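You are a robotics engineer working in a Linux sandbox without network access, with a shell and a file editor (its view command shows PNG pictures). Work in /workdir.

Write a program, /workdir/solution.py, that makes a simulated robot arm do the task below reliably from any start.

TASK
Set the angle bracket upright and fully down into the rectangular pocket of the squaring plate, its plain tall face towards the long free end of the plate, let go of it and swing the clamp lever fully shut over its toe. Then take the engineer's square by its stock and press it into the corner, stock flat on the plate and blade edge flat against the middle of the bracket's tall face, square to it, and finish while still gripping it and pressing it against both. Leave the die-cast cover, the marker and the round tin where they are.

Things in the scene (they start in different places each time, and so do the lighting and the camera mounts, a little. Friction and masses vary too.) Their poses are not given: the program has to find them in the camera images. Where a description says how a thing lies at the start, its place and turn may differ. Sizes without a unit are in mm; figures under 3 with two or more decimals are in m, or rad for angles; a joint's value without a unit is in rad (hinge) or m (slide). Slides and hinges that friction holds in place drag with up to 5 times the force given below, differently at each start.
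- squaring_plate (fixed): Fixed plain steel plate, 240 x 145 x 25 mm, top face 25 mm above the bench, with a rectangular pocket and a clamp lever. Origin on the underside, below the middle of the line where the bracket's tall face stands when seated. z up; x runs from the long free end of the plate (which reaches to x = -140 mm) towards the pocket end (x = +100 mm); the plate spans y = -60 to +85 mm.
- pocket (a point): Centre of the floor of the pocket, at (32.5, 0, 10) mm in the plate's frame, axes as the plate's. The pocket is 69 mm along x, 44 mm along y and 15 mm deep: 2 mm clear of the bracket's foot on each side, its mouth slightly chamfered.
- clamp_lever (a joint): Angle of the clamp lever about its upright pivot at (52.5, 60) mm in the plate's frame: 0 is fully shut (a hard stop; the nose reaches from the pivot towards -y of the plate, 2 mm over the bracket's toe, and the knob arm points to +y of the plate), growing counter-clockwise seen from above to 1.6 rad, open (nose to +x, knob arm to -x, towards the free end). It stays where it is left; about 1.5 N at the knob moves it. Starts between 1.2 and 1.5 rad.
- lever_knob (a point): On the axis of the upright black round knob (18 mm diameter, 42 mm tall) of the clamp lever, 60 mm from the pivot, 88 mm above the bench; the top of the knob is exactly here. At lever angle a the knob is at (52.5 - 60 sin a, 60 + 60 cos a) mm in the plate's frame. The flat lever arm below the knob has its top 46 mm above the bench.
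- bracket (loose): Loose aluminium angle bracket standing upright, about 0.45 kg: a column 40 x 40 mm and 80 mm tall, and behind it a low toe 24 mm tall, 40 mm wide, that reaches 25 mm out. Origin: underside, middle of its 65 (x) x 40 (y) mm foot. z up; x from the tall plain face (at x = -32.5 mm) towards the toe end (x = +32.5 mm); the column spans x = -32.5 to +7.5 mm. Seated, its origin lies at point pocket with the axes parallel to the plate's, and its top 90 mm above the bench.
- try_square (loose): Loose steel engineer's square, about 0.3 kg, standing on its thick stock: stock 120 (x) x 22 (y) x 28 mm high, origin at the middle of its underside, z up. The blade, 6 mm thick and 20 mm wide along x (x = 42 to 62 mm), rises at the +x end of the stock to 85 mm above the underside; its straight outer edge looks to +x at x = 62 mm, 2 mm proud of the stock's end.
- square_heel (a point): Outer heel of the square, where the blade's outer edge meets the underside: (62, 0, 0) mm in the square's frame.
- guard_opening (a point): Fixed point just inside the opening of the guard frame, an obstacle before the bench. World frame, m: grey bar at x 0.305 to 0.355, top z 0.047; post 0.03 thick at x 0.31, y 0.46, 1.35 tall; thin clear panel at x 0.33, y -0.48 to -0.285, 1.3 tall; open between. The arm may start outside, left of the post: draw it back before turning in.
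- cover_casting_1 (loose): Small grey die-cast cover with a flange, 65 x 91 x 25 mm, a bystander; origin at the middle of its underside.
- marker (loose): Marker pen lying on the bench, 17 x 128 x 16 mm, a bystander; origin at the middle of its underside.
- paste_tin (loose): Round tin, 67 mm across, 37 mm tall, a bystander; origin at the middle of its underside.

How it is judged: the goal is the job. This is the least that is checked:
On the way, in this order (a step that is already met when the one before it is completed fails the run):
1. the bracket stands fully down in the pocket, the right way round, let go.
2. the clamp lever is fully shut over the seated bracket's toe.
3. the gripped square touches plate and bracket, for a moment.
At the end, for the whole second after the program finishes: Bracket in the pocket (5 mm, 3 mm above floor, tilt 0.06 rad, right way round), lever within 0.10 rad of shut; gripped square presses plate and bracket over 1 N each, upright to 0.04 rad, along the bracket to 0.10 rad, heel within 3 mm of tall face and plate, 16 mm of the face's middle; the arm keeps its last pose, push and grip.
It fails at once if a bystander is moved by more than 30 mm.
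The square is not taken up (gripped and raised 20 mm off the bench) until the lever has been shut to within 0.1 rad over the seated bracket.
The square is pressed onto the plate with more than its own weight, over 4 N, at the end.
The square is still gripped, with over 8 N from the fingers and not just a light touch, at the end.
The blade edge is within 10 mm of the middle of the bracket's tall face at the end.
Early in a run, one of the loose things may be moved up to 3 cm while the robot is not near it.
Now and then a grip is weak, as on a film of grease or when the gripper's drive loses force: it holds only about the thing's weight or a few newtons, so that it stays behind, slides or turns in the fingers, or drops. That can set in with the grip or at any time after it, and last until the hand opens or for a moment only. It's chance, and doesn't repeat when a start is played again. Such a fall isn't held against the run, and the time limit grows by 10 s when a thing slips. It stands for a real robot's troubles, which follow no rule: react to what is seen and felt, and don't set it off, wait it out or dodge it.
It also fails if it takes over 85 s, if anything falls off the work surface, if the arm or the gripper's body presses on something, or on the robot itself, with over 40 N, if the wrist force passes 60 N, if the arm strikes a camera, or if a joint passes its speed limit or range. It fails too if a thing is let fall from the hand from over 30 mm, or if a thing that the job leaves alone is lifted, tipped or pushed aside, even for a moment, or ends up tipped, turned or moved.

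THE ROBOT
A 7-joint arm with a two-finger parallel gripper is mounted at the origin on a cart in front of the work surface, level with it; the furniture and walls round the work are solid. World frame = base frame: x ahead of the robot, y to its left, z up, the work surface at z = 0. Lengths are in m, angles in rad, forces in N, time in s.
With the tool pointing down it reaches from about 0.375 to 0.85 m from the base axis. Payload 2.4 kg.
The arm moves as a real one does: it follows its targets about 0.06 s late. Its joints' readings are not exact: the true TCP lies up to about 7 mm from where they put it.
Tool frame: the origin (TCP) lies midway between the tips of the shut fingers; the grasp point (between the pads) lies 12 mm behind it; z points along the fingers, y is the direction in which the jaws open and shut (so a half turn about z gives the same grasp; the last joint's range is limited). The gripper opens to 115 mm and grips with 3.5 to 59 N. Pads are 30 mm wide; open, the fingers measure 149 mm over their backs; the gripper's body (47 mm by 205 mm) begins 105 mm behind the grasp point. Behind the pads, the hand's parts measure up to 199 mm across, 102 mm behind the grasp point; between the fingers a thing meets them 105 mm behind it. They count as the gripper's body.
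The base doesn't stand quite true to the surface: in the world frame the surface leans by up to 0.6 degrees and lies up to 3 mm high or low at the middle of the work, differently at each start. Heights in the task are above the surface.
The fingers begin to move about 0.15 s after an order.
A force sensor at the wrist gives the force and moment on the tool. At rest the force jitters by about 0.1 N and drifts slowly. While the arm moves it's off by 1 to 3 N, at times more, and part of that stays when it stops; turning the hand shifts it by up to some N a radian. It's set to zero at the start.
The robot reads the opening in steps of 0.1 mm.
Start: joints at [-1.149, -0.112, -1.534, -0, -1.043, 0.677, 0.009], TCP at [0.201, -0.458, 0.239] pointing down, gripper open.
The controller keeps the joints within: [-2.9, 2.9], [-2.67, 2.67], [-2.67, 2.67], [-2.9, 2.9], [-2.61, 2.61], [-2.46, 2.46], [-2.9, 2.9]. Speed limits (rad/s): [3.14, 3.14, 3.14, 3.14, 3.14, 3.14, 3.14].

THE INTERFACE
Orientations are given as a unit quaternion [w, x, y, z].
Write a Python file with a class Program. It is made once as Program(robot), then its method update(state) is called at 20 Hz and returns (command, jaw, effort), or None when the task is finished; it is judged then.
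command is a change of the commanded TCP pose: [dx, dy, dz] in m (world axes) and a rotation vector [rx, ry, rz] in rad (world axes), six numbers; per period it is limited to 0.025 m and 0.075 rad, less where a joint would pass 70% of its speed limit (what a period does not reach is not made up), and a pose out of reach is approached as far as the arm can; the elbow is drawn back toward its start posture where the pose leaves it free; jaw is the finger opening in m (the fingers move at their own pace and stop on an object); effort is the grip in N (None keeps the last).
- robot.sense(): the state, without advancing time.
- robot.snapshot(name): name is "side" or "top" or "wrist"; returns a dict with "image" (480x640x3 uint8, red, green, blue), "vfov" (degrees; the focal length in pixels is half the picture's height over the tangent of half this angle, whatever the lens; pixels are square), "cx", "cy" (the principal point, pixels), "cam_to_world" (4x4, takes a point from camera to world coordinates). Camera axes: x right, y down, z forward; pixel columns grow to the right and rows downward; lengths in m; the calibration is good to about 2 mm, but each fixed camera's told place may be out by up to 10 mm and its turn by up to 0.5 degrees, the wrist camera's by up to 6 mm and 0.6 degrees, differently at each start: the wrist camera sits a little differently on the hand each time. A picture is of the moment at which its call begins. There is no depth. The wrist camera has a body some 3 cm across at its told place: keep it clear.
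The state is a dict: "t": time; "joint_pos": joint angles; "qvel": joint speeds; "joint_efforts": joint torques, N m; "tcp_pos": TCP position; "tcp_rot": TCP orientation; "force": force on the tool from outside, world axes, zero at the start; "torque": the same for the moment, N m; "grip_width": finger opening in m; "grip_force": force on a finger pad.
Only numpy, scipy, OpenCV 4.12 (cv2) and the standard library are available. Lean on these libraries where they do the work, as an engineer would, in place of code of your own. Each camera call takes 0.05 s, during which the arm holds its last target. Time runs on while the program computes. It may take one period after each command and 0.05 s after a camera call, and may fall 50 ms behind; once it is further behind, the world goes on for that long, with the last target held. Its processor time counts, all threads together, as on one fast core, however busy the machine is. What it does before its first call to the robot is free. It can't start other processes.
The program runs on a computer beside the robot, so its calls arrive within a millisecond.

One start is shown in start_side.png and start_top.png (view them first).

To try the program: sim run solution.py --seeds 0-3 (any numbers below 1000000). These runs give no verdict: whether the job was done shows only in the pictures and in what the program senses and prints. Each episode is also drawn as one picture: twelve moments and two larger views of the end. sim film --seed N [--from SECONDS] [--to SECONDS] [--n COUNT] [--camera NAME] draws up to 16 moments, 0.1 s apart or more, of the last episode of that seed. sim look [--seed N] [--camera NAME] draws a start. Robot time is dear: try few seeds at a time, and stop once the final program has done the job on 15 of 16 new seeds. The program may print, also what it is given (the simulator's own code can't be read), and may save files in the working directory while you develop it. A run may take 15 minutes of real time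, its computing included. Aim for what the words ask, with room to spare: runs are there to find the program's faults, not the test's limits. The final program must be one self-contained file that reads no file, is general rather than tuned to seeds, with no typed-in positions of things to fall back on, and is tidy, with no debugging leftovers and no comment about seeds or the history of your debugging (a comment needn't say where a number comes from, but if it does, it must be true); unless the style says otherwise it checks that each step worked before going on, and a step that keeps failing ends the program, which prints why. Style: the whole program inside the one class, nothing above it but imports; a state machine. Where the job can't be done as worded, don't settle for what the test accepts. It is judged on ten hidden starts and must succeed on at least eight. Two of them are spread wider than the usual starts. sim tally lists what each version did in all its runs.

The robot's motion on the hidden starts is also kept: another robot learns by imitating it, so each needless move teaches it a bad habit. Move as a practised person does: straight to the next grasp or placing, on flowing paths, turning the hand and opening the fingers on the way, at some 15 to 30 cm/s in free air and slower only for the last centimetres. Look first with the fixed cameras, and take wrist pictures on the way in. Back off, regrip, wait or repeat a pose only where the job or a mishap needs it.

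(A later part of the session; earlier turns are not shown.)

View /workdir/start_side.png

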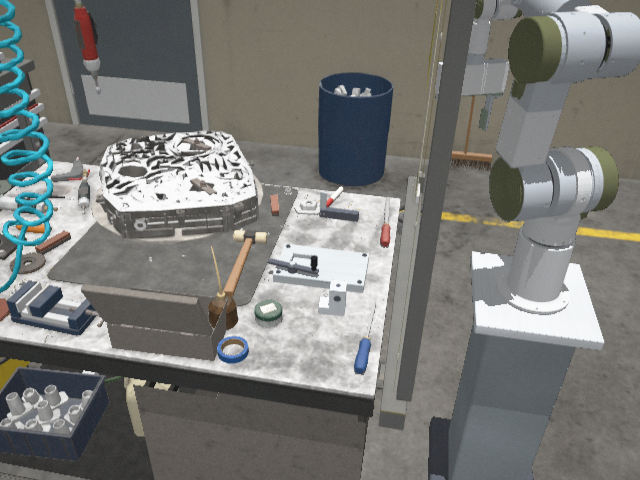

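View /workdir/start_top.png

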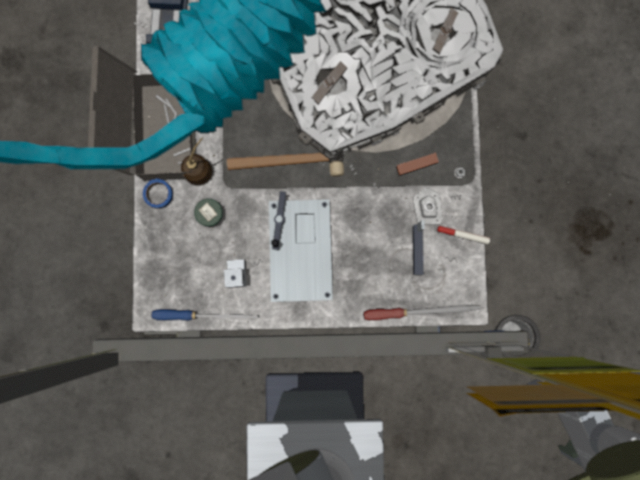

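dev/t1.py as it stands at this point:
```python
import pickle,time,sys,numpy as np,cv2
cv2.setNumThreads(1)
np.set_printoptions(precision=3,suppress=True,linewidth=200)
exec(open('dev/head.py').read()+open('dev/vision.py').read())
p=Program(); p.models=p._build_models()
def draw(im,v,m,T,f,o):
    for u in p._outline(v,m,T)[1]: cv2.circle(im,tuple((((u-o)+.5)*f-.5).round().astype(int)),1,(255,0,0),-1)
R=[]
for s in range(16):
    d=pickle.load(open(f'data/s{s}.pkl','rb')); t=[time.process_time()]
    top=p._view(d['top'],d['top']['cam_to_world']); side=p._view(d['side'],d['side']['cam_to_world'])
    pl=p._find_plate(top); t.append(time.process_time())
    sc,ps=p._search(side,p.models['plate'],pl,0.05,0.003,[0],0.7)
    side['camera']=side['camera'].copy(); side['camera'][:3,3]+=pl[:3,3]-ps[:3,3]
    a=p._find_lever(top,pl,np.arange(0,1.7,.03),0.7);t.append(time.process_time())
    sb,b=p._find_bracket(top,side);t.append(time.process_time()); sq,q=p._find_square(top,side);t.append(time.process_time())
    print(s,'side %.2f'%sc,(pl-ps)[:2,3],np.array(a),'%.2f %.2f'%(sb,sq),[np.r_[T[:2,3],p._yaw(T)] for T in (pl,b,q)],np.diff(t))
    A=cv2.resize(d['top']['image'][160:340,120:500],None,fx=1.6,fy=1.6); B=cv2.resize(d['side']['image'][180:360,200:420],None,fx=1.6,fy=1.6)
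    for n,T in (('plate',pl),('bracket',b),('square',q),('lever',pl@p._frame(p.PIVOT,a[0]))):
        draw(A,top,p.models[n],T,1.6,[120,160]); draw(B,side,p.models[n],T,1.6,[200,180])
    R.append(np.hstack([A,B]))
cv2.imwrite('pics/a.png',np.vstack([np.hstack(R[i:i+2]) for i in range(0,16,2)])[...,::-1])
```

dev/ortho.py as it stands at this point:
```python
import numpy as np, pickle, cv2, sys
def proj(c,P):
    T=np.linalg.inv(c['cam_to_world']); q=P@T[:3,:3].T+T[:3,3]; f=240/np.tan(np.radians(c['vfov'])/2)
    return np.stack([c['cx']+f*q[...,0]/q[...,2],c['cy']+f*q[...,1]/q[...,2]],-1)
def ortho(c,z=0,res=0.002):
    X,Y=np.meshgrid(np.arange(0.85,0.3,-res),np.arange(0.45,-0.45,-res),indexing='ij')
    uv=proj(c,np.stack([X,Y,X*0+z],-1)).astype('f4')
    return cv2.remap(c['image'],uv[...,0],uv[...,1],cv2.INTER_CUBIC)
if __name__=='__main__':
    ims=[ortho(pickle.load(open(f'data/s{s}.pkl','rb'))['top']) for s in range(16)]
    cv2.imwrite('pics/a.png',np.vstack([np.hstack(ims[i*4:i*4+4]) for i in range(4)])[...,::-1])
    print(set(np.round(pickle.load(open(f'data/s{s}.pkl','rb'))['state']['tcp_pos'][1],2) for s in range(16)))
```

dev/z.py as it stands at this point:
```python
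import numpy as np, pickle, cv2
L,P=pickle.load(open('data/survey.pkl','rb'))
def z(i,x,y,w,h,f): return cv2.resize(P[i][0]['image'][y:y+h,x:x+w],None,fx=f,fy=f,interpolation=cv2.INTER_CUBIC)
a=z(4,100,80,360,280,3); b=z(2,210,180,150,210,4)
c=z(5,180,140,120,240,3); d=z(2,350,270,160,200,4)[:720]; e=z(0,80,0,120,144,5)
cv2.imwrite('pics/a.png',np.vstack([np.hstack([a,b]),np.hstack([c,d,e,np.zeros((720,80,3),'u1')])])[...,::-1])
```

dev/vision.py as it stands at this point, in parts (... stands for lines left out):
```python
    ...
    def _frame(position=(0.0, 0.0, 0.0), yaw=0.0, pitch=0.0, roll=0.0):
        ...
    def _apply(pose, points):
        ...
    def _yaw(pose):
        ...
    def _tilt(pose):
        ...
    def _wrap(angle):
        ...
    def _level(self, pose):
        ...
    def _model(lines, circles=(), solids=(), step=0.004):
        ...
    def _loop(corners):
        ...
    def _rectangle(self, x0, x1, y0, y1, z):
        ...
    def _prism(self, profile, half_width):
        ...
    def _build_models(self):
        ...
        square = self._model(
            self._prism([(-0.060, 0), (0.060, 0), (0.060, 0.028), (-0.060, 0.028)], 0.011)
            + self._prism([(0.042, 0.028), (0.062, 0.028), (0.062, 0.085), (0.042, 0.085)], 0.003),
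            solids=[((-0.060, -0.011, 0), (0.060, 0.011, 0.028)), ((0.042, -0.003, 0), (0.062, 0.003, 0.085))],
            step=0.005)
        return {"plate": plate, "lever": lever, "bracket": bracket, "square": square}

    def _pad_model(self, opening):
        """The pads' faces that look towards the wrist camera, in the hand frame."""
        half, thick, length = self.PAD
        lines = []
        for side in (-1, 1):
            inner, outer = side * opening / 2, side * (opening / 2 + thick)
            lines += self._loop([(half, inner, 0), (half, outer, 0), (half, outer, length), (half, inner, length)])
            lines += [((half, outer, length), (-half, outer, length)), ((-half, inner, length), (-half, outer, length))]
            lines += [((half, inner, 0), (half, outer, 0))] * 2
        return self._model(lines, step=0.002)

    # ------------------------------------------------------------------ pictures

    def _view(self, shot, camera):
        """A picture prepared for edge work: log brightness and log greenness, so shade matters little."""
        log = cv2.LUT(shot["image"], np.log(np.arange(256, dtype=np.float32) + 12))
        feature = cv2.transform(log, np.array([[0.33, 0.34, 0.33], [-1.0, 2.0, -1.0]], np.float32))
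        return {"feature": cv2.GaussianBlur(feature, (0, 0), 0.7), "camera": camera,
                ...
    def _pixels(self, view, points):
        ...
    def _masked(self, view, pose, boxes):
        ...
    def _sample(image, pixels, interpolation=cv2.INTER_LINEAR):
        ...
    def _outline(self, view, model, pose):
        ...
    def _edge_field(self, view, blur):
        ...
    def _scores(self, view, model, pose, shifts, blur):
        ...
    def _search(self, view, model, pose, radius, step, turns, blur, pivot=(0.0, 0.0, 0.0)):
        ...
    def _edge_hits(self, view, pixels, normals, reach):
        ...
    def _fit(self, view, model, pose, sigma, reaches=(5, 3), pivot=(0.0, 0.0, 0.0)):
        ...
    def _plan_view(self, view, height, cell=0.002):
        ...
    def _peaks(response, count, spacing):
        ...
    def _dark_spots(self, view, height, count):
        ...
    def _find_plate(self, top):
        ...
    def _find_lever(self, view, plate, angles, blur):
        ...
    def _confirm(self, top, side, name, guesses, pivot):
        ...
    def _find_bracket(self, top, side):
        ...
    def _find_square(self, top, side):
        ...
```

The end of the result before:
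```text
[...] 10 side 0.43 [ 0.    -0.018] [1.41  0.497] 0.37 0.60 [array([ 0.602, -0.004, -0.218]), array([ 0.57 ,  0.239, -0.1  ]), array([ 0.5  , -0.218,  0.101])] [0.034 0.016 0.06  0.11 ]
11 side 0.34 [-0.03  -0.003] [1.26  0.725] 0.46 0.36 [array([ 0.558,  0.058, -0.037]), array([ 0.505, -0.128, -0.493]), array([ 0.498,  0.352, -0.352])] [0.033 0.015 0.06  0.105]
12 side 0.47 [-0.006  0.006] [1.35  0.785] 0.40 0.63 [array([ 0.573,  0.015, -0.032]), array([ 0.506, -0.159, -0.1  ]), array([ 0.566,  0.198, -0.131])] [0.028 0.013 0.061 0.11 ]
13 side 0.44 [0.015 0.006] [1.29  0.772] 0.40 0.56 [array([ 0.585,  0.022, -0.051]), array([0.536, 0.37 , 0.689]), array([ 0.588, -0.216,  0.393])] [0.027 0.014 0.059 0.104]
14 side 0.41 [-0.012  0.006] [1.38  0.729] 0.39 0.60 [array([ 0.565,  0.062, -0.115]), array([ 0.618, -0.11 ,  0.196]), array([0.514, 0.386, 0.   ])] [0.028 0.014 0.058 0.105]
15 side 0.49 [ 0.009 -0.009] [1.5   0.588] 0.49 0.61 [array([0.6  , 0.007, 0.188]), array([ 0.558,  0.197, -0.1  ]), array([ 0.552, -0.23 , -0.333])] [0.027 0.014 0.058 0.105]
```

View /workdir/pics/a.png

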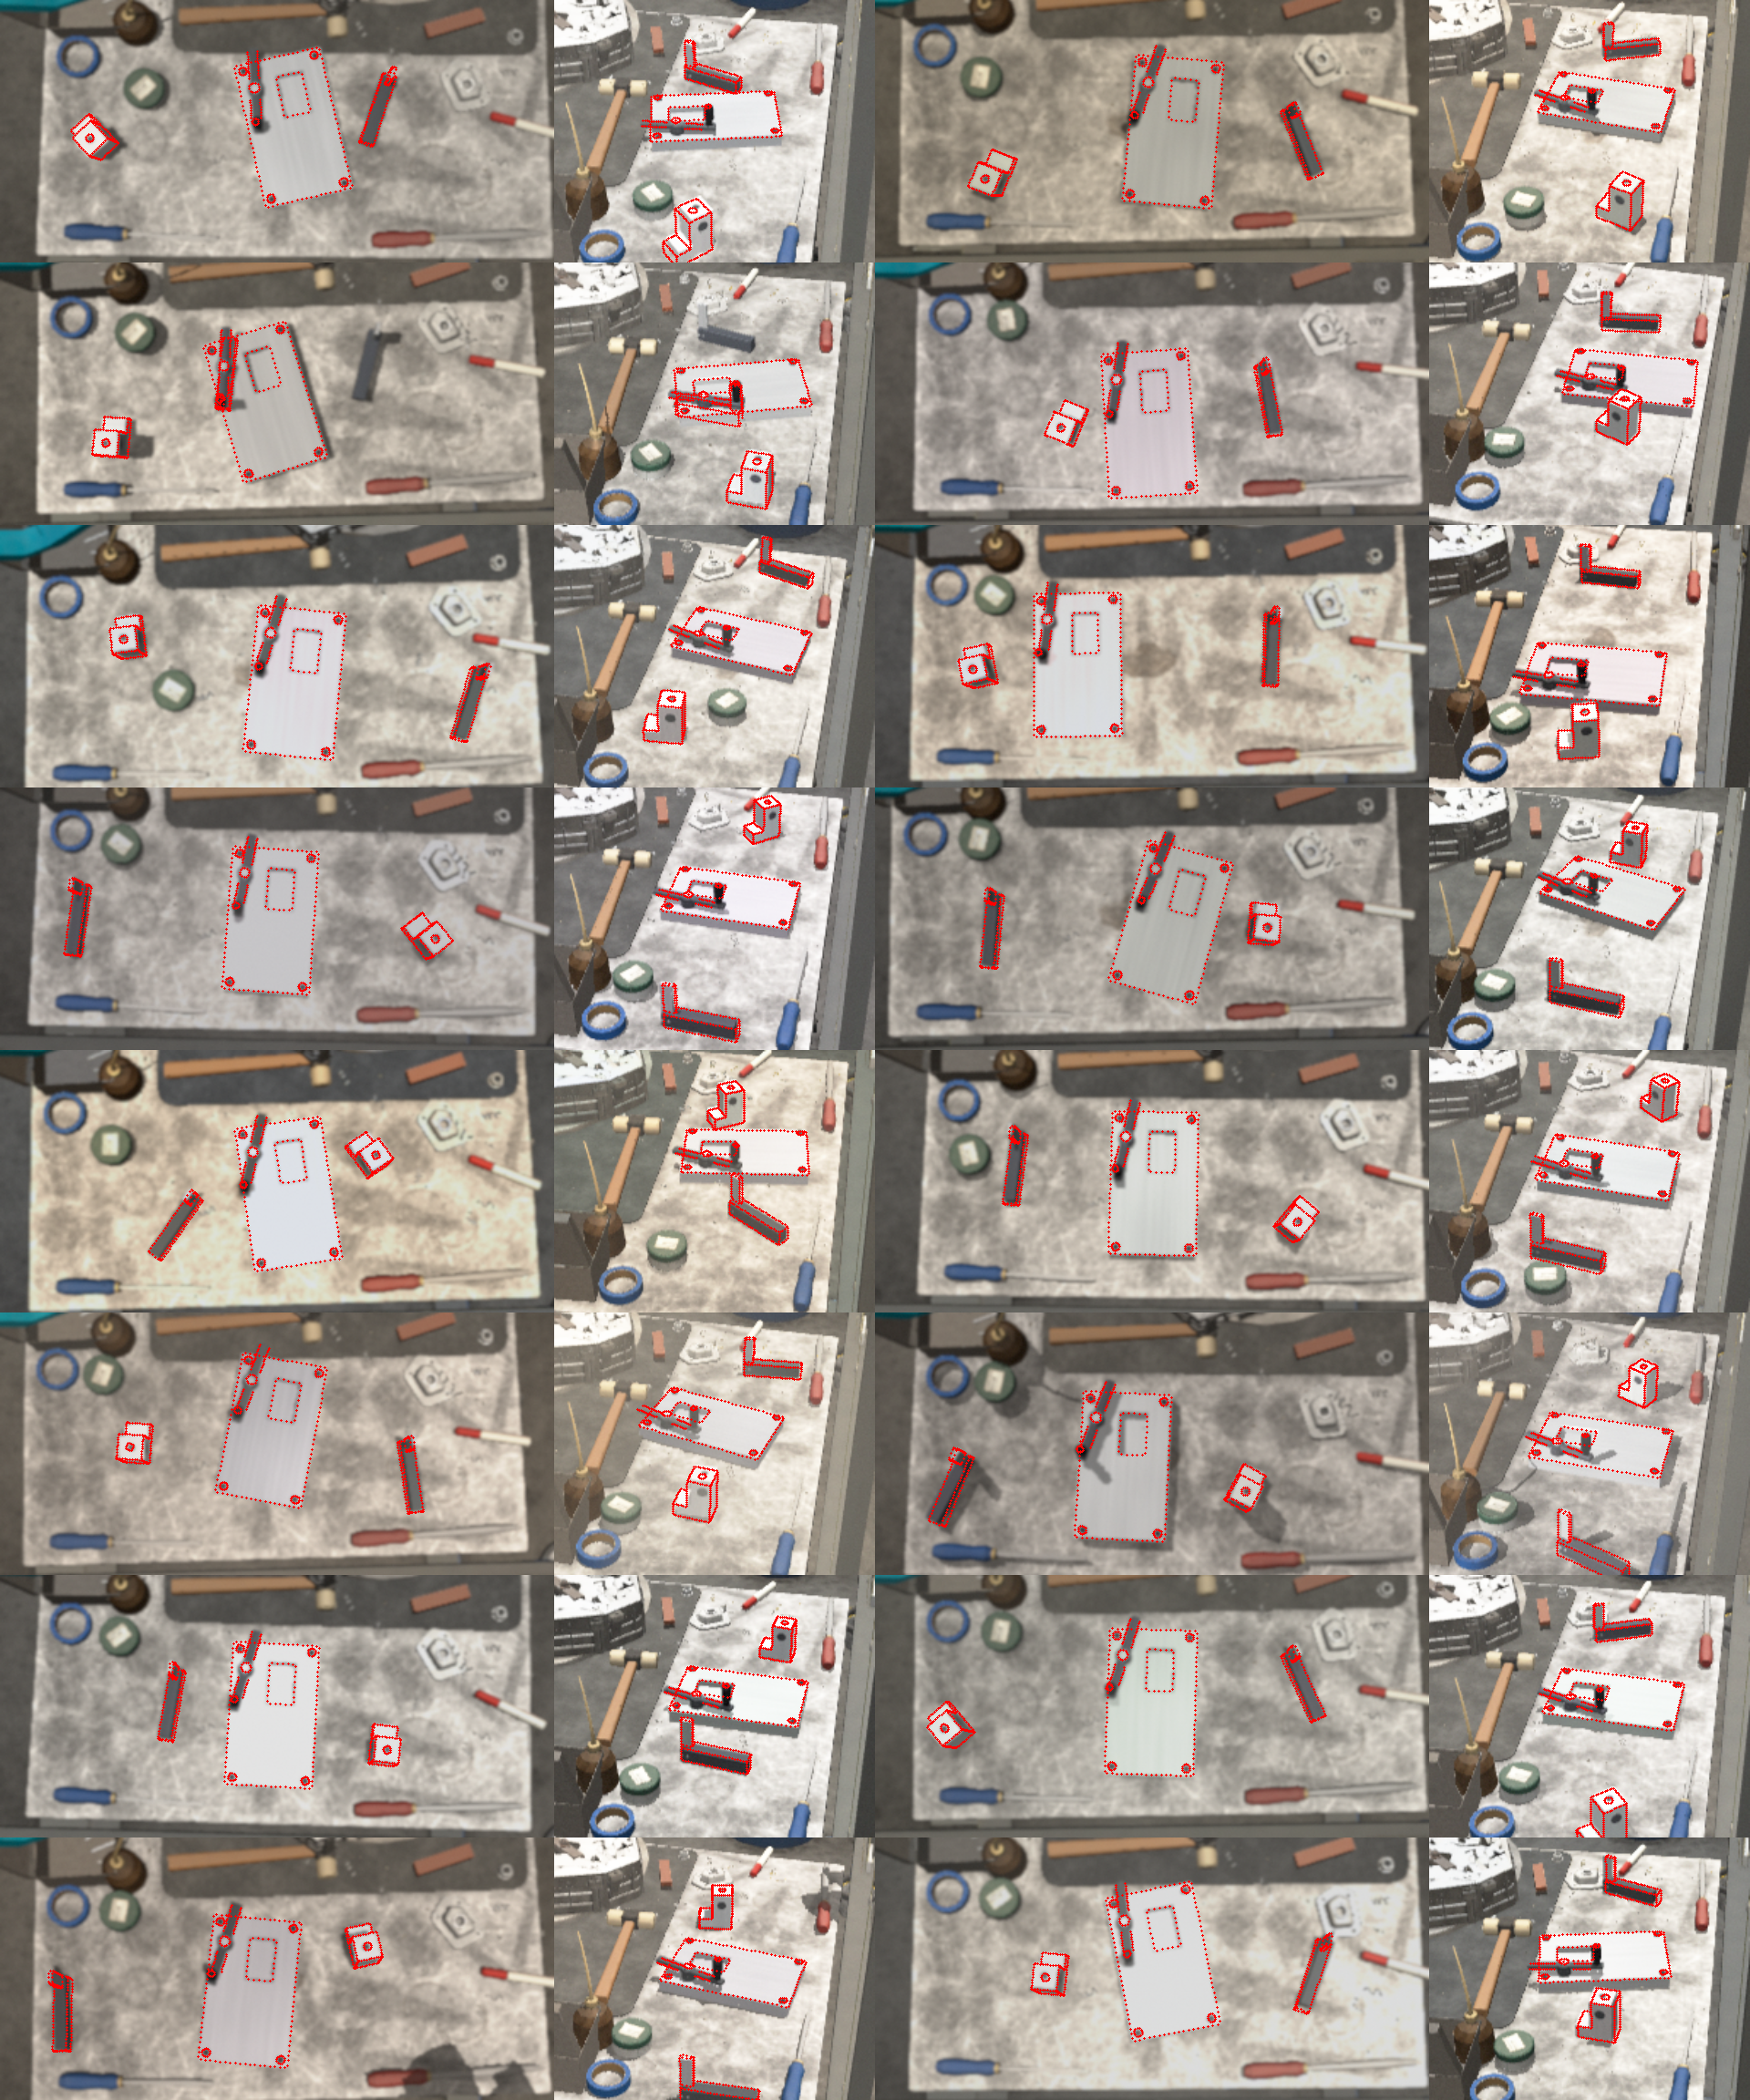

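```bash
cd /workdir; cat > dev/t2.py <<'E'
import pickle,time,sys,numpy as np,cv2
from scipy.optimize import minimize
cv2.setNumThreads(1)
np.set_printoptions(precision=2,suppress=True,linewidth=200)
exec(open('dev/head.py').read()+open('dev/vision.py').read())
p=Program()
def hand(s):
    T=np.eye(4); T[:3,:3]=Rotation.from_quat(s['tcp_rot'],scalar_first=True).as_matrix()@p.TOOL_TO_HAND; T[:3,3]=s['tcp_pos']; return T
D=[pickle.load(open(f'data/s{s}.pkl','rb')) for s in range(16)]
C=np.linalg.inv(hand(D[0]['state']))@D[0]['wrist']['cam_to_world']; print(C*1e3)
V=[p._view(d['wrist'],C) for d in D]
def run(pad,show=False):
    p.PAD=pad; m=p._pad_model(0.1153); out=[]
    for v in V:
        sc,T=p._search(v,m,np.eye(4),0.010,0.0007,[0],1.5)
        T,q=p._fit(v,m,T,[.004,.004,.004,.007,.007,.007],(6,4,2),C[:3,3])
        out.append((sc,q,T))
    return out,m
for pad in [(h,t,l) for h in (.014,.0145,.015) for t in (.008,.0088) for l in (.058,.06,.062)]:
    o,m=run(pad); print(pad,np.mean([x[1] for x in o]).round(3),np.mean([x[2][:3,3] for x in o],0)*1e3,np.mean([Rotation.from_matrix(x[2][:3,:3]).as_rotvec() for x in o],0)*1e3)
o,m=run((.0145,.0088,.06)); R=[]
for d,v,(sc,q,T) in zip(D,V,o):
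    print('%.2f %.2f'%(sc,q),T[:3,3]*1e3,Rotation.from_matrix(T[:3,:3]).as_rotvec()*1e3)
    im=cv2.resize(d['wrist']['image'][270:],None,fx=3,fy=3)
    for u in p._outline(v,m,T)[1]: cv2.circle(im,tuple(((u-[0,270]+.5)*3-.5).round().astype(int)),1,(255,0,0),-1)
    R.append(np.hstack([im[:,:480],im[:,1230:1710]]))
cv2.imwrite('pics/a.png',np.vstack([np.hstack(R[i:i+2]) for i in range(0,4,2)])[...,::-1])
E
python3 dev/t2.py
```

View /workdir/pics/a.png

```text
[[   -1.96  -965.55  -260.2     80.8 ]
 [-1000.       1.67     1.33   -15.55]
 [   -0.85   260.2   -965.55   193.1 ]
 [    0.       0.       0.    1000.  ]]
(0.014, 0.008, 0.058) 0.365 [-1.58  1.95  1.23] [ 0.17 -0.32 -1.46]
(0.014, 0.008, 0.06) 0.425 [-1.35  0.88  1.21] [ 0.41 -1.34  0.9 ]
(0.014, 0.008, 0.062) 0.441 [-2.14  1.22  0.1 ] [0.75 0.46 0.23]
(0.014, 0.0088, 0.058) 0.495 [-1.84  1.51  2.23] [ 0.61  0.63 -1.35]
(0.014, 0.0088, 0.06) 0.562 [-1.33  1.13  2.61] [ 0.1  -2.91 -0.86]
(0.014, 0.0088, 0.062) 0.603 [-1.83  1.52  0.73] [ 0.07  0.7  -0.86]
(0.0145, 0.008, 0.058) 0.372 [-2.27  0.55  1.03] [ 1.   -1.76 -1.69]
(0.0145, 0.008, 0.06) 0.43 [-2.14  0.09  1.26] [-0.11 -1.47 -0.26]
(0.0145, 0.008, 0.062) 0.437 [-2.53  1.31  0.13] [ 0.18  1.   -0.15]
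(0.0145, 0.0088, 0.058) 0.47 [-2.88  0.53  1.73] [0.83 0.44 0.09]
(0.0145, 0.0088, 0.06) 0.545 [-1.89  1.3   2.6 ] [ 0.68 -2.99  0.11]
(0.0145, 0.0088, 0.062) 0.597 [-2.33  1.29  0.69] [ 0.42  1.28 -0.65]
(0.015, 0.008, 0.058) 0.374 [-3.37  0.68  0.82] [ 1.07  0.4  -0.98]
(0.015, 0.008, 0.06) 0.409 [-2.79  0.47  1.12] [ 0.39 -1.17 -0.35]
(0.015, 0.008, 0.062) 0.436 [-2.88  1.87  0.58] [-0.56  1.39  0.24]
(0.015, 0.0088, 0.058) 0.469 [-3.5  1.2  1.3] [ 0.58  0.45 -0.69]
(0.015, 0.0088, 0.06) 0.524 [-2.57  1.52  2.14] [ 0.25 -2.83  0.37]
(0.015, 0.0088, 0.062) 0.591 [-2.8   1.49  0.77] [ 0.19  1.17 -0.58]
0.22 0.35 [-5.28  1.02  1.57] [ 1.3  -7.51  6.36]
0.38 0.58 [-3.07  5.02  3.65] [ 5.24 -3.5   2.59]
0.40 0.65 [-5.04 -0.21  1.72] [-1.98 -3.02 -5.  ]
0.20 0.46 [-0.49  0.68  4.76] [ 4.13 -2.35 -1.02]
0.40 0.66 [ 0.29  0.76 -1.83] [ 2.2  -1.58  5.18]
0.53 0.58 [ 3.75 -0.7   0.18] [-0.94 -5.42 -4.36]
0.28 0.54 [-1.45 -0.88  5.01] [3.51 4.59 1.64]
0.27 0.59 [-1.39  2.32  4.07] [0.86 2.75 4.33]
0.35 0.65 [-2.19  2.62  3.89] [-3.91 -0.98 -5.94]
0.27 0.57 [-0.34 -1.68  4.11] [ 0.58 -8.16 -0.36]
0.46 0.61 [-4.14  4.81 -0.2 ] [ 4.4  -3.69  3.04]
0.50 0.61 [-5.41 -1.27  0.42] [-4.2  -3.34 -1.57]
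0.24 0.37 [-0.06  3.08  3.09] [-1.01 -8.6  -1.89]
0.21 0.31 [-1.9  -0.66  2.21] [-5.19 -7.51  1.36]
0.28 0.58 [-3.14 -0.46  3.73] [ 2.77 -5.22 -1.66]
0.31 0.61 [-0.38  6.42  5.25] [ 3.06  5.62 -0.97]
```

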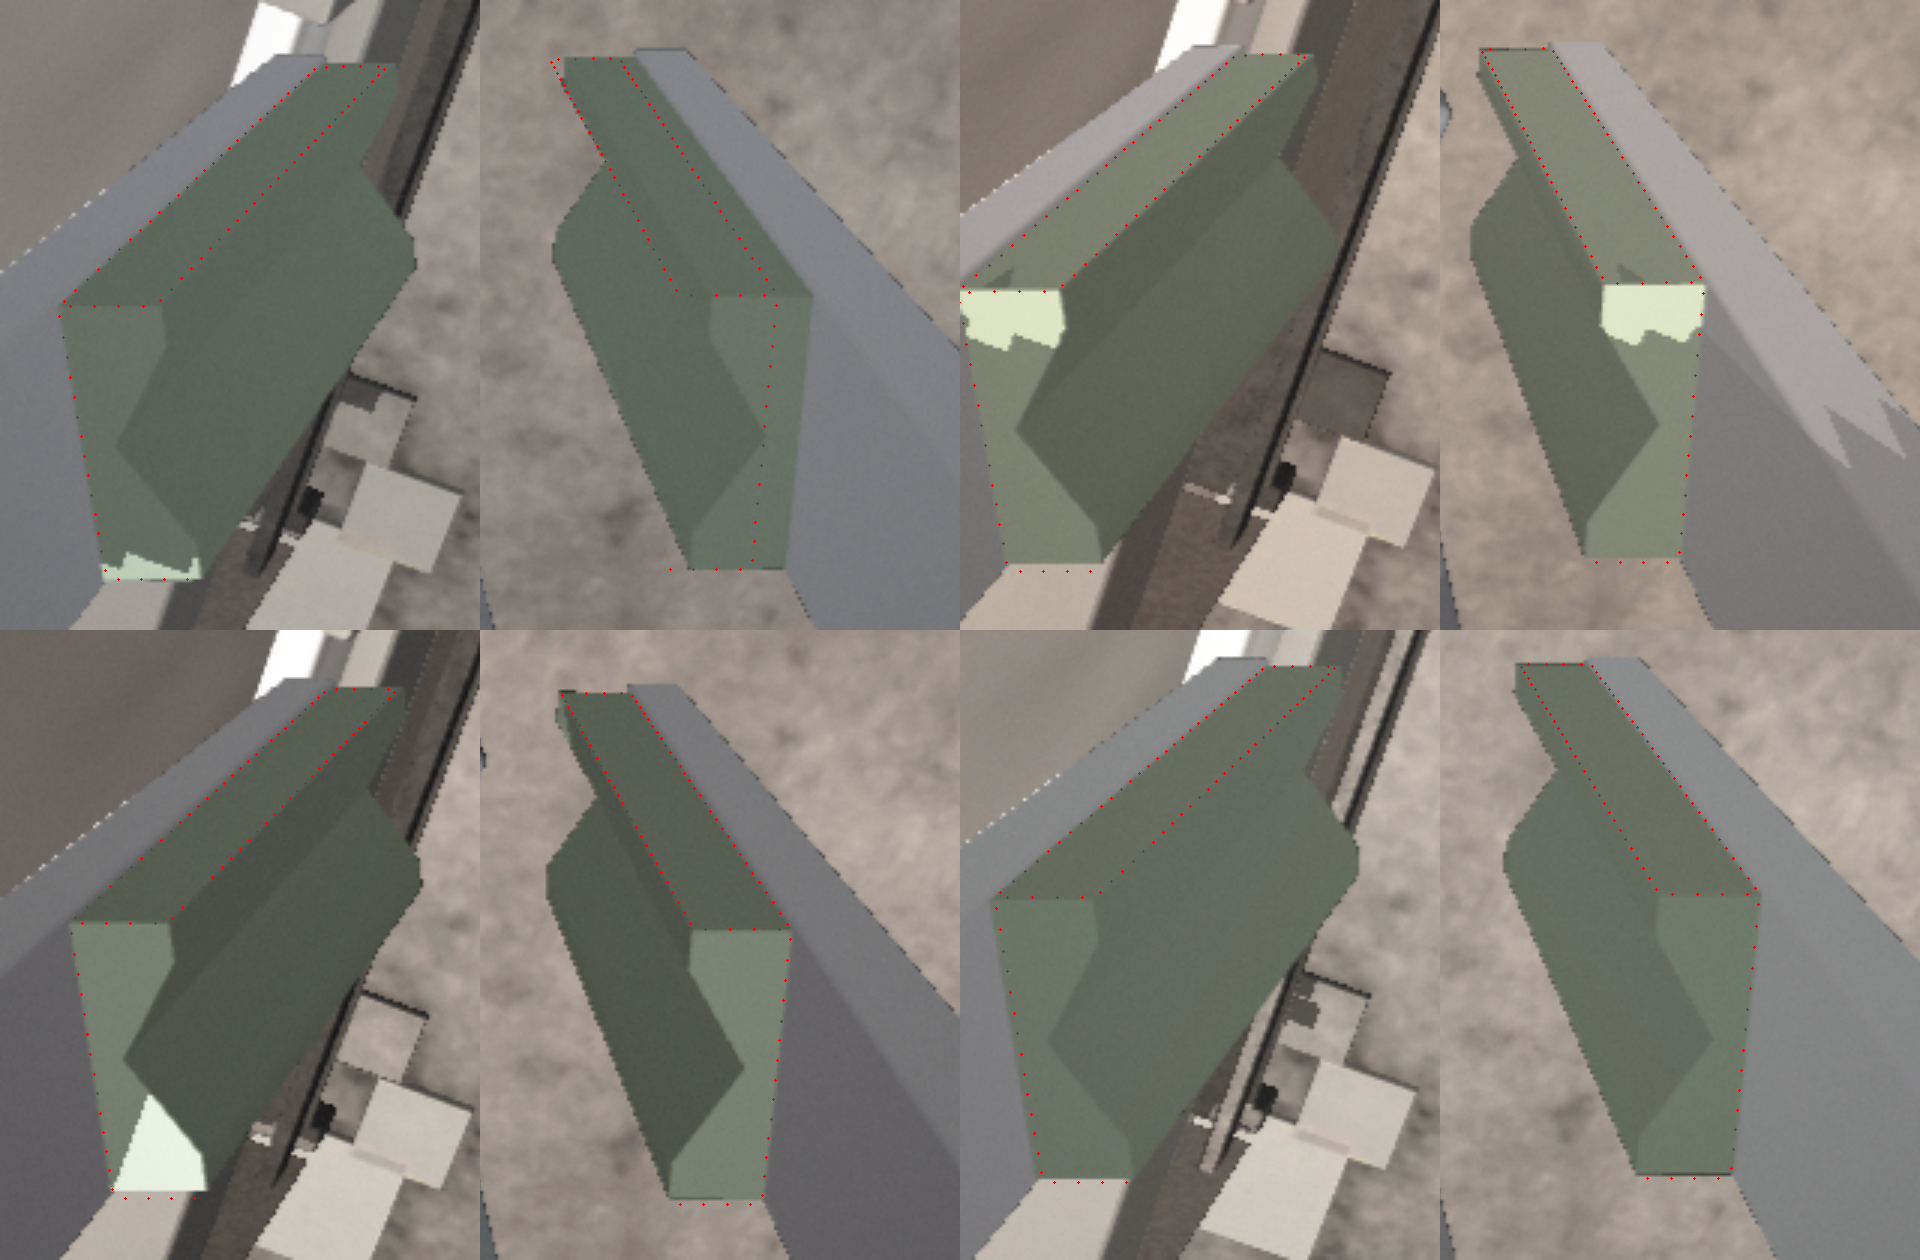

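```bash
cd /workdir; python3 - <<'E'
s=open('dev/vision.py').read()
a=s.index('    def _pad_model'); b=s.index('    # ------------------------------------------------------------------ pictures')
s=s[:a]+'''    def _pad_model(self, opening):
        """The outline of the wide open pads as the wrist camera sees them, in the hand frame."""
        half, thick, length = self.PAD
        lines = []
        for side in (-1, 1):
            inner, outer = side * opening / 2, side * (opening / 2 + thick)
            lines += self._loop([(half, inner, 0), (half, outer, 0), (half, outer, length), (-half, outer, length),
                                 (-half, inner, length), (-half, inner, 0)])[:-1]
            lines += [((x, inner, z), (x, outer, z)) for x, z in ((half, 0), (half, 0), (half, length), (-half, length))]
        return self._model(lines, step=0.002)

'''+s[b:]
open('dev/vision.py','w').write(s)
s=open('dev/t2.py').read()
s=s.replace("sc,T=p._search(v,m,np.eye(4),0.010,0.0007,[0],1.5)","sc,T=max((p._search(v,m,p._frame((0,0,z)),0.010,0.0008,[0],2.0) for z in np.arange(-.006,.0061,.002)),key=lambda e:e[0])")
s=s.replace("for h in (.014,.0145,.015) for t in (.008,.0088) for l in (.058,.06,.062)","for h in (.0138,.014,.0142) for t in (.0088,.009,.0092) for l in (.061,.062,.063)").replace("(.0145,.0088,.06)","(.014,.009,.062)")
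open('dev/t2.py','w').write(s)
E
python3 dev/t2.py
```

View /workdir/pics/a.png

```text
[[   -1.96  -965.55  -260.2     80.8 ]
 [-1000.       1.67     1.33   -15.55]
 [   -0.85   260.2   -965.55   193.1 ]
 [    0.       0.       0.    1000.  ]]
(0.0138, 0.0088, 0.061) 0.545 [-1.07  0.96  2.74] [ 1.17 -3.36 -1.23]
(0.0138, 0.0088, 0.062) 0.563 [-1.29  0.94  1.81] [ 0.9   0.84 -1.35]
(0.0138, 0.0088, 0.063) 0.542 [-1.47  0.93  0.86] [ 0.88  4.49 -1.38]
(0.0138, 0.009, 0.061) 0.577 [-1.23  0.98  2.37] [ 0.72 -4.29 -0.97]
(0.0138, 0.009, 0.062) 0.606 [-1.44  0.97  1.46] [ 0.63 -0.2  -1.22]
(0.0138, 0.009, 0.063) 0.594 [-1.61  0.96  0.52] [ 0.67  3.14 -1.35]
(0.0138, 0.0092, 0.061) 0.631 [-1.39  1.01  1.97] [ 0.49 -3.79 -0.75]
(0.0138, 0.0092, 0.062) 0.667 [-1.57  0.98  1.1 ] [ 0.18 -0.71 -1.03]
(0.0138, 0.0092, 0.063) 0.659 [-1.74  0.98  0.17] [ 0.29  2.49 -1.16]
(0.014, 0.0088, 0.061) 0.72 [-1.28  0.95  2.6 ] [ 1.02 -0.86 -1.07]
(0.014, 0.0088, 0.062) 0.746 [-1.47  0.95  1.67] [ 1.19  2.64 -1.33]
(0.014, 0.0088, 0.063) 0.711 [-1.63  0.94  0.74] [ 1.12  5.83 -1.52]
(0.014, 0.009, 0.061) 0.778 [-1.41  0.97  2.3 ] [ 0.64 -1.58 -0.95]
(0.014, 0.009, 0.062) 0.814 [-1.59  0.97  1.36] [ 0.77  1.85 -1.13]
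(0.014, 0.009, 0.063) 0.782 [-1.75  0.97  0.43] [ 0.86  5.07 -1.31]
(0.014, 0.0092, 0.061) 0.796 [-1.52  1.    1.98] [ 0.41 -2.43 -0.73]
(0.014, 0.0092, 0.062) 0.832 [-1.7   0.99  1.06] [ 0.33  0.99 -0.93]
(0.014, 0.0092, 0.063) 0.805 [-1.88  0.99  0.11] [ 0.58  4.29 -1.11]
(0.0142, 0.0088, 0.061) 0.837 [-1.42  0.95  2.54] [ 0.88  0.82 -1.21]
(0.0142, 0.0088, 0.062) 0.826 [-1.58  0.94  1.59] [ 1.03  3.95 -1.43]
(0.0142, 0.0088, 0.063) 0.762 [-1.75  0.94  0.66] [ 1.27  7.01 -1.8 ]
(0.0142, 0.009, 0.061) 0.863 [-1.55  0.97  2.23] [ 0.64  0.03 -0.98]
(0.0142, 0.009, 0.062) 0.855 [-1.71  0.97  1.29] [ 0.85  3.13 -1.25]
(0.0142, 0.009, 0.063) 0.79 [-1.88  0.97  0.35] [ 1.01  6.34 -1.65]
(0.0142, 0.0092, 0.061) 0.84 [-1.67  1.    1.91] [ 0.49 -0.73 -0.88]
(0.0142, 0.0092, 0.062) 0.839 [-1.83  1.    0.98] [ 0.58  2.35 -1.1 ]
(0.0142, 0.0092, 0.063) 0.778 [-2.    0.99  0.04] [ 0.69  5.55 -1.43]
0.45 0.84 [-4.09 -0.7   2.43] [7.2  3.06 1.81]
0.47 0.74 [-3.09  4.95  1.64] [2.35 2.56 2.18]
0.50 0.82 [-5.01 -0.28 -0.29] [-4.11  1.78 -5.85]
0.47 0.83 [-0.46  0.79  3.2 ] [ 2.98  2.46 -0.73]
0.49 0.76 [ 0.35  0.74 -3.93] [1.24 3.31 4.09]
0.54 0.84 [ 3.75 -0.68 -1.98] [-0.72  0.04 -4.9 ]
0.49 0.83 [-1.02 -0.9   5.  ] [3.55 1.88 1.5 ]
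0.48 0.83 [-1.32  2.28  2.03] [-0.45  5.89  3.68]
0.49 0.78 [-2.07  2.63  1.84] [-4.05  2.14 -6.25]
0.49 0.86 [-0.31 -1.79  2.07] [-2.27 -3.56 -1.21]
0.48 0.81 [-4.14  4.86 -2.29] [5.03 1.2  1.9 ]
0.45 0.81 [-5.4  -1.38 -1.59] [-6.29  2.14 -3.01]
0.49 0.84 [1.2  1.47 4.46] [ 3.57  3.08 -4.1 ]
0.46 0.85 [-0.54 -2.5   2.99] [-3.36 -2.95 -3.46]
0.45 0.83 [-3.15 -0.4   1.62] [ 4.1   0.25 -2.2 ]
0.46 0.76 [-0.05  6.45  4.59] [ 3.6   6.3  -1.57]
```

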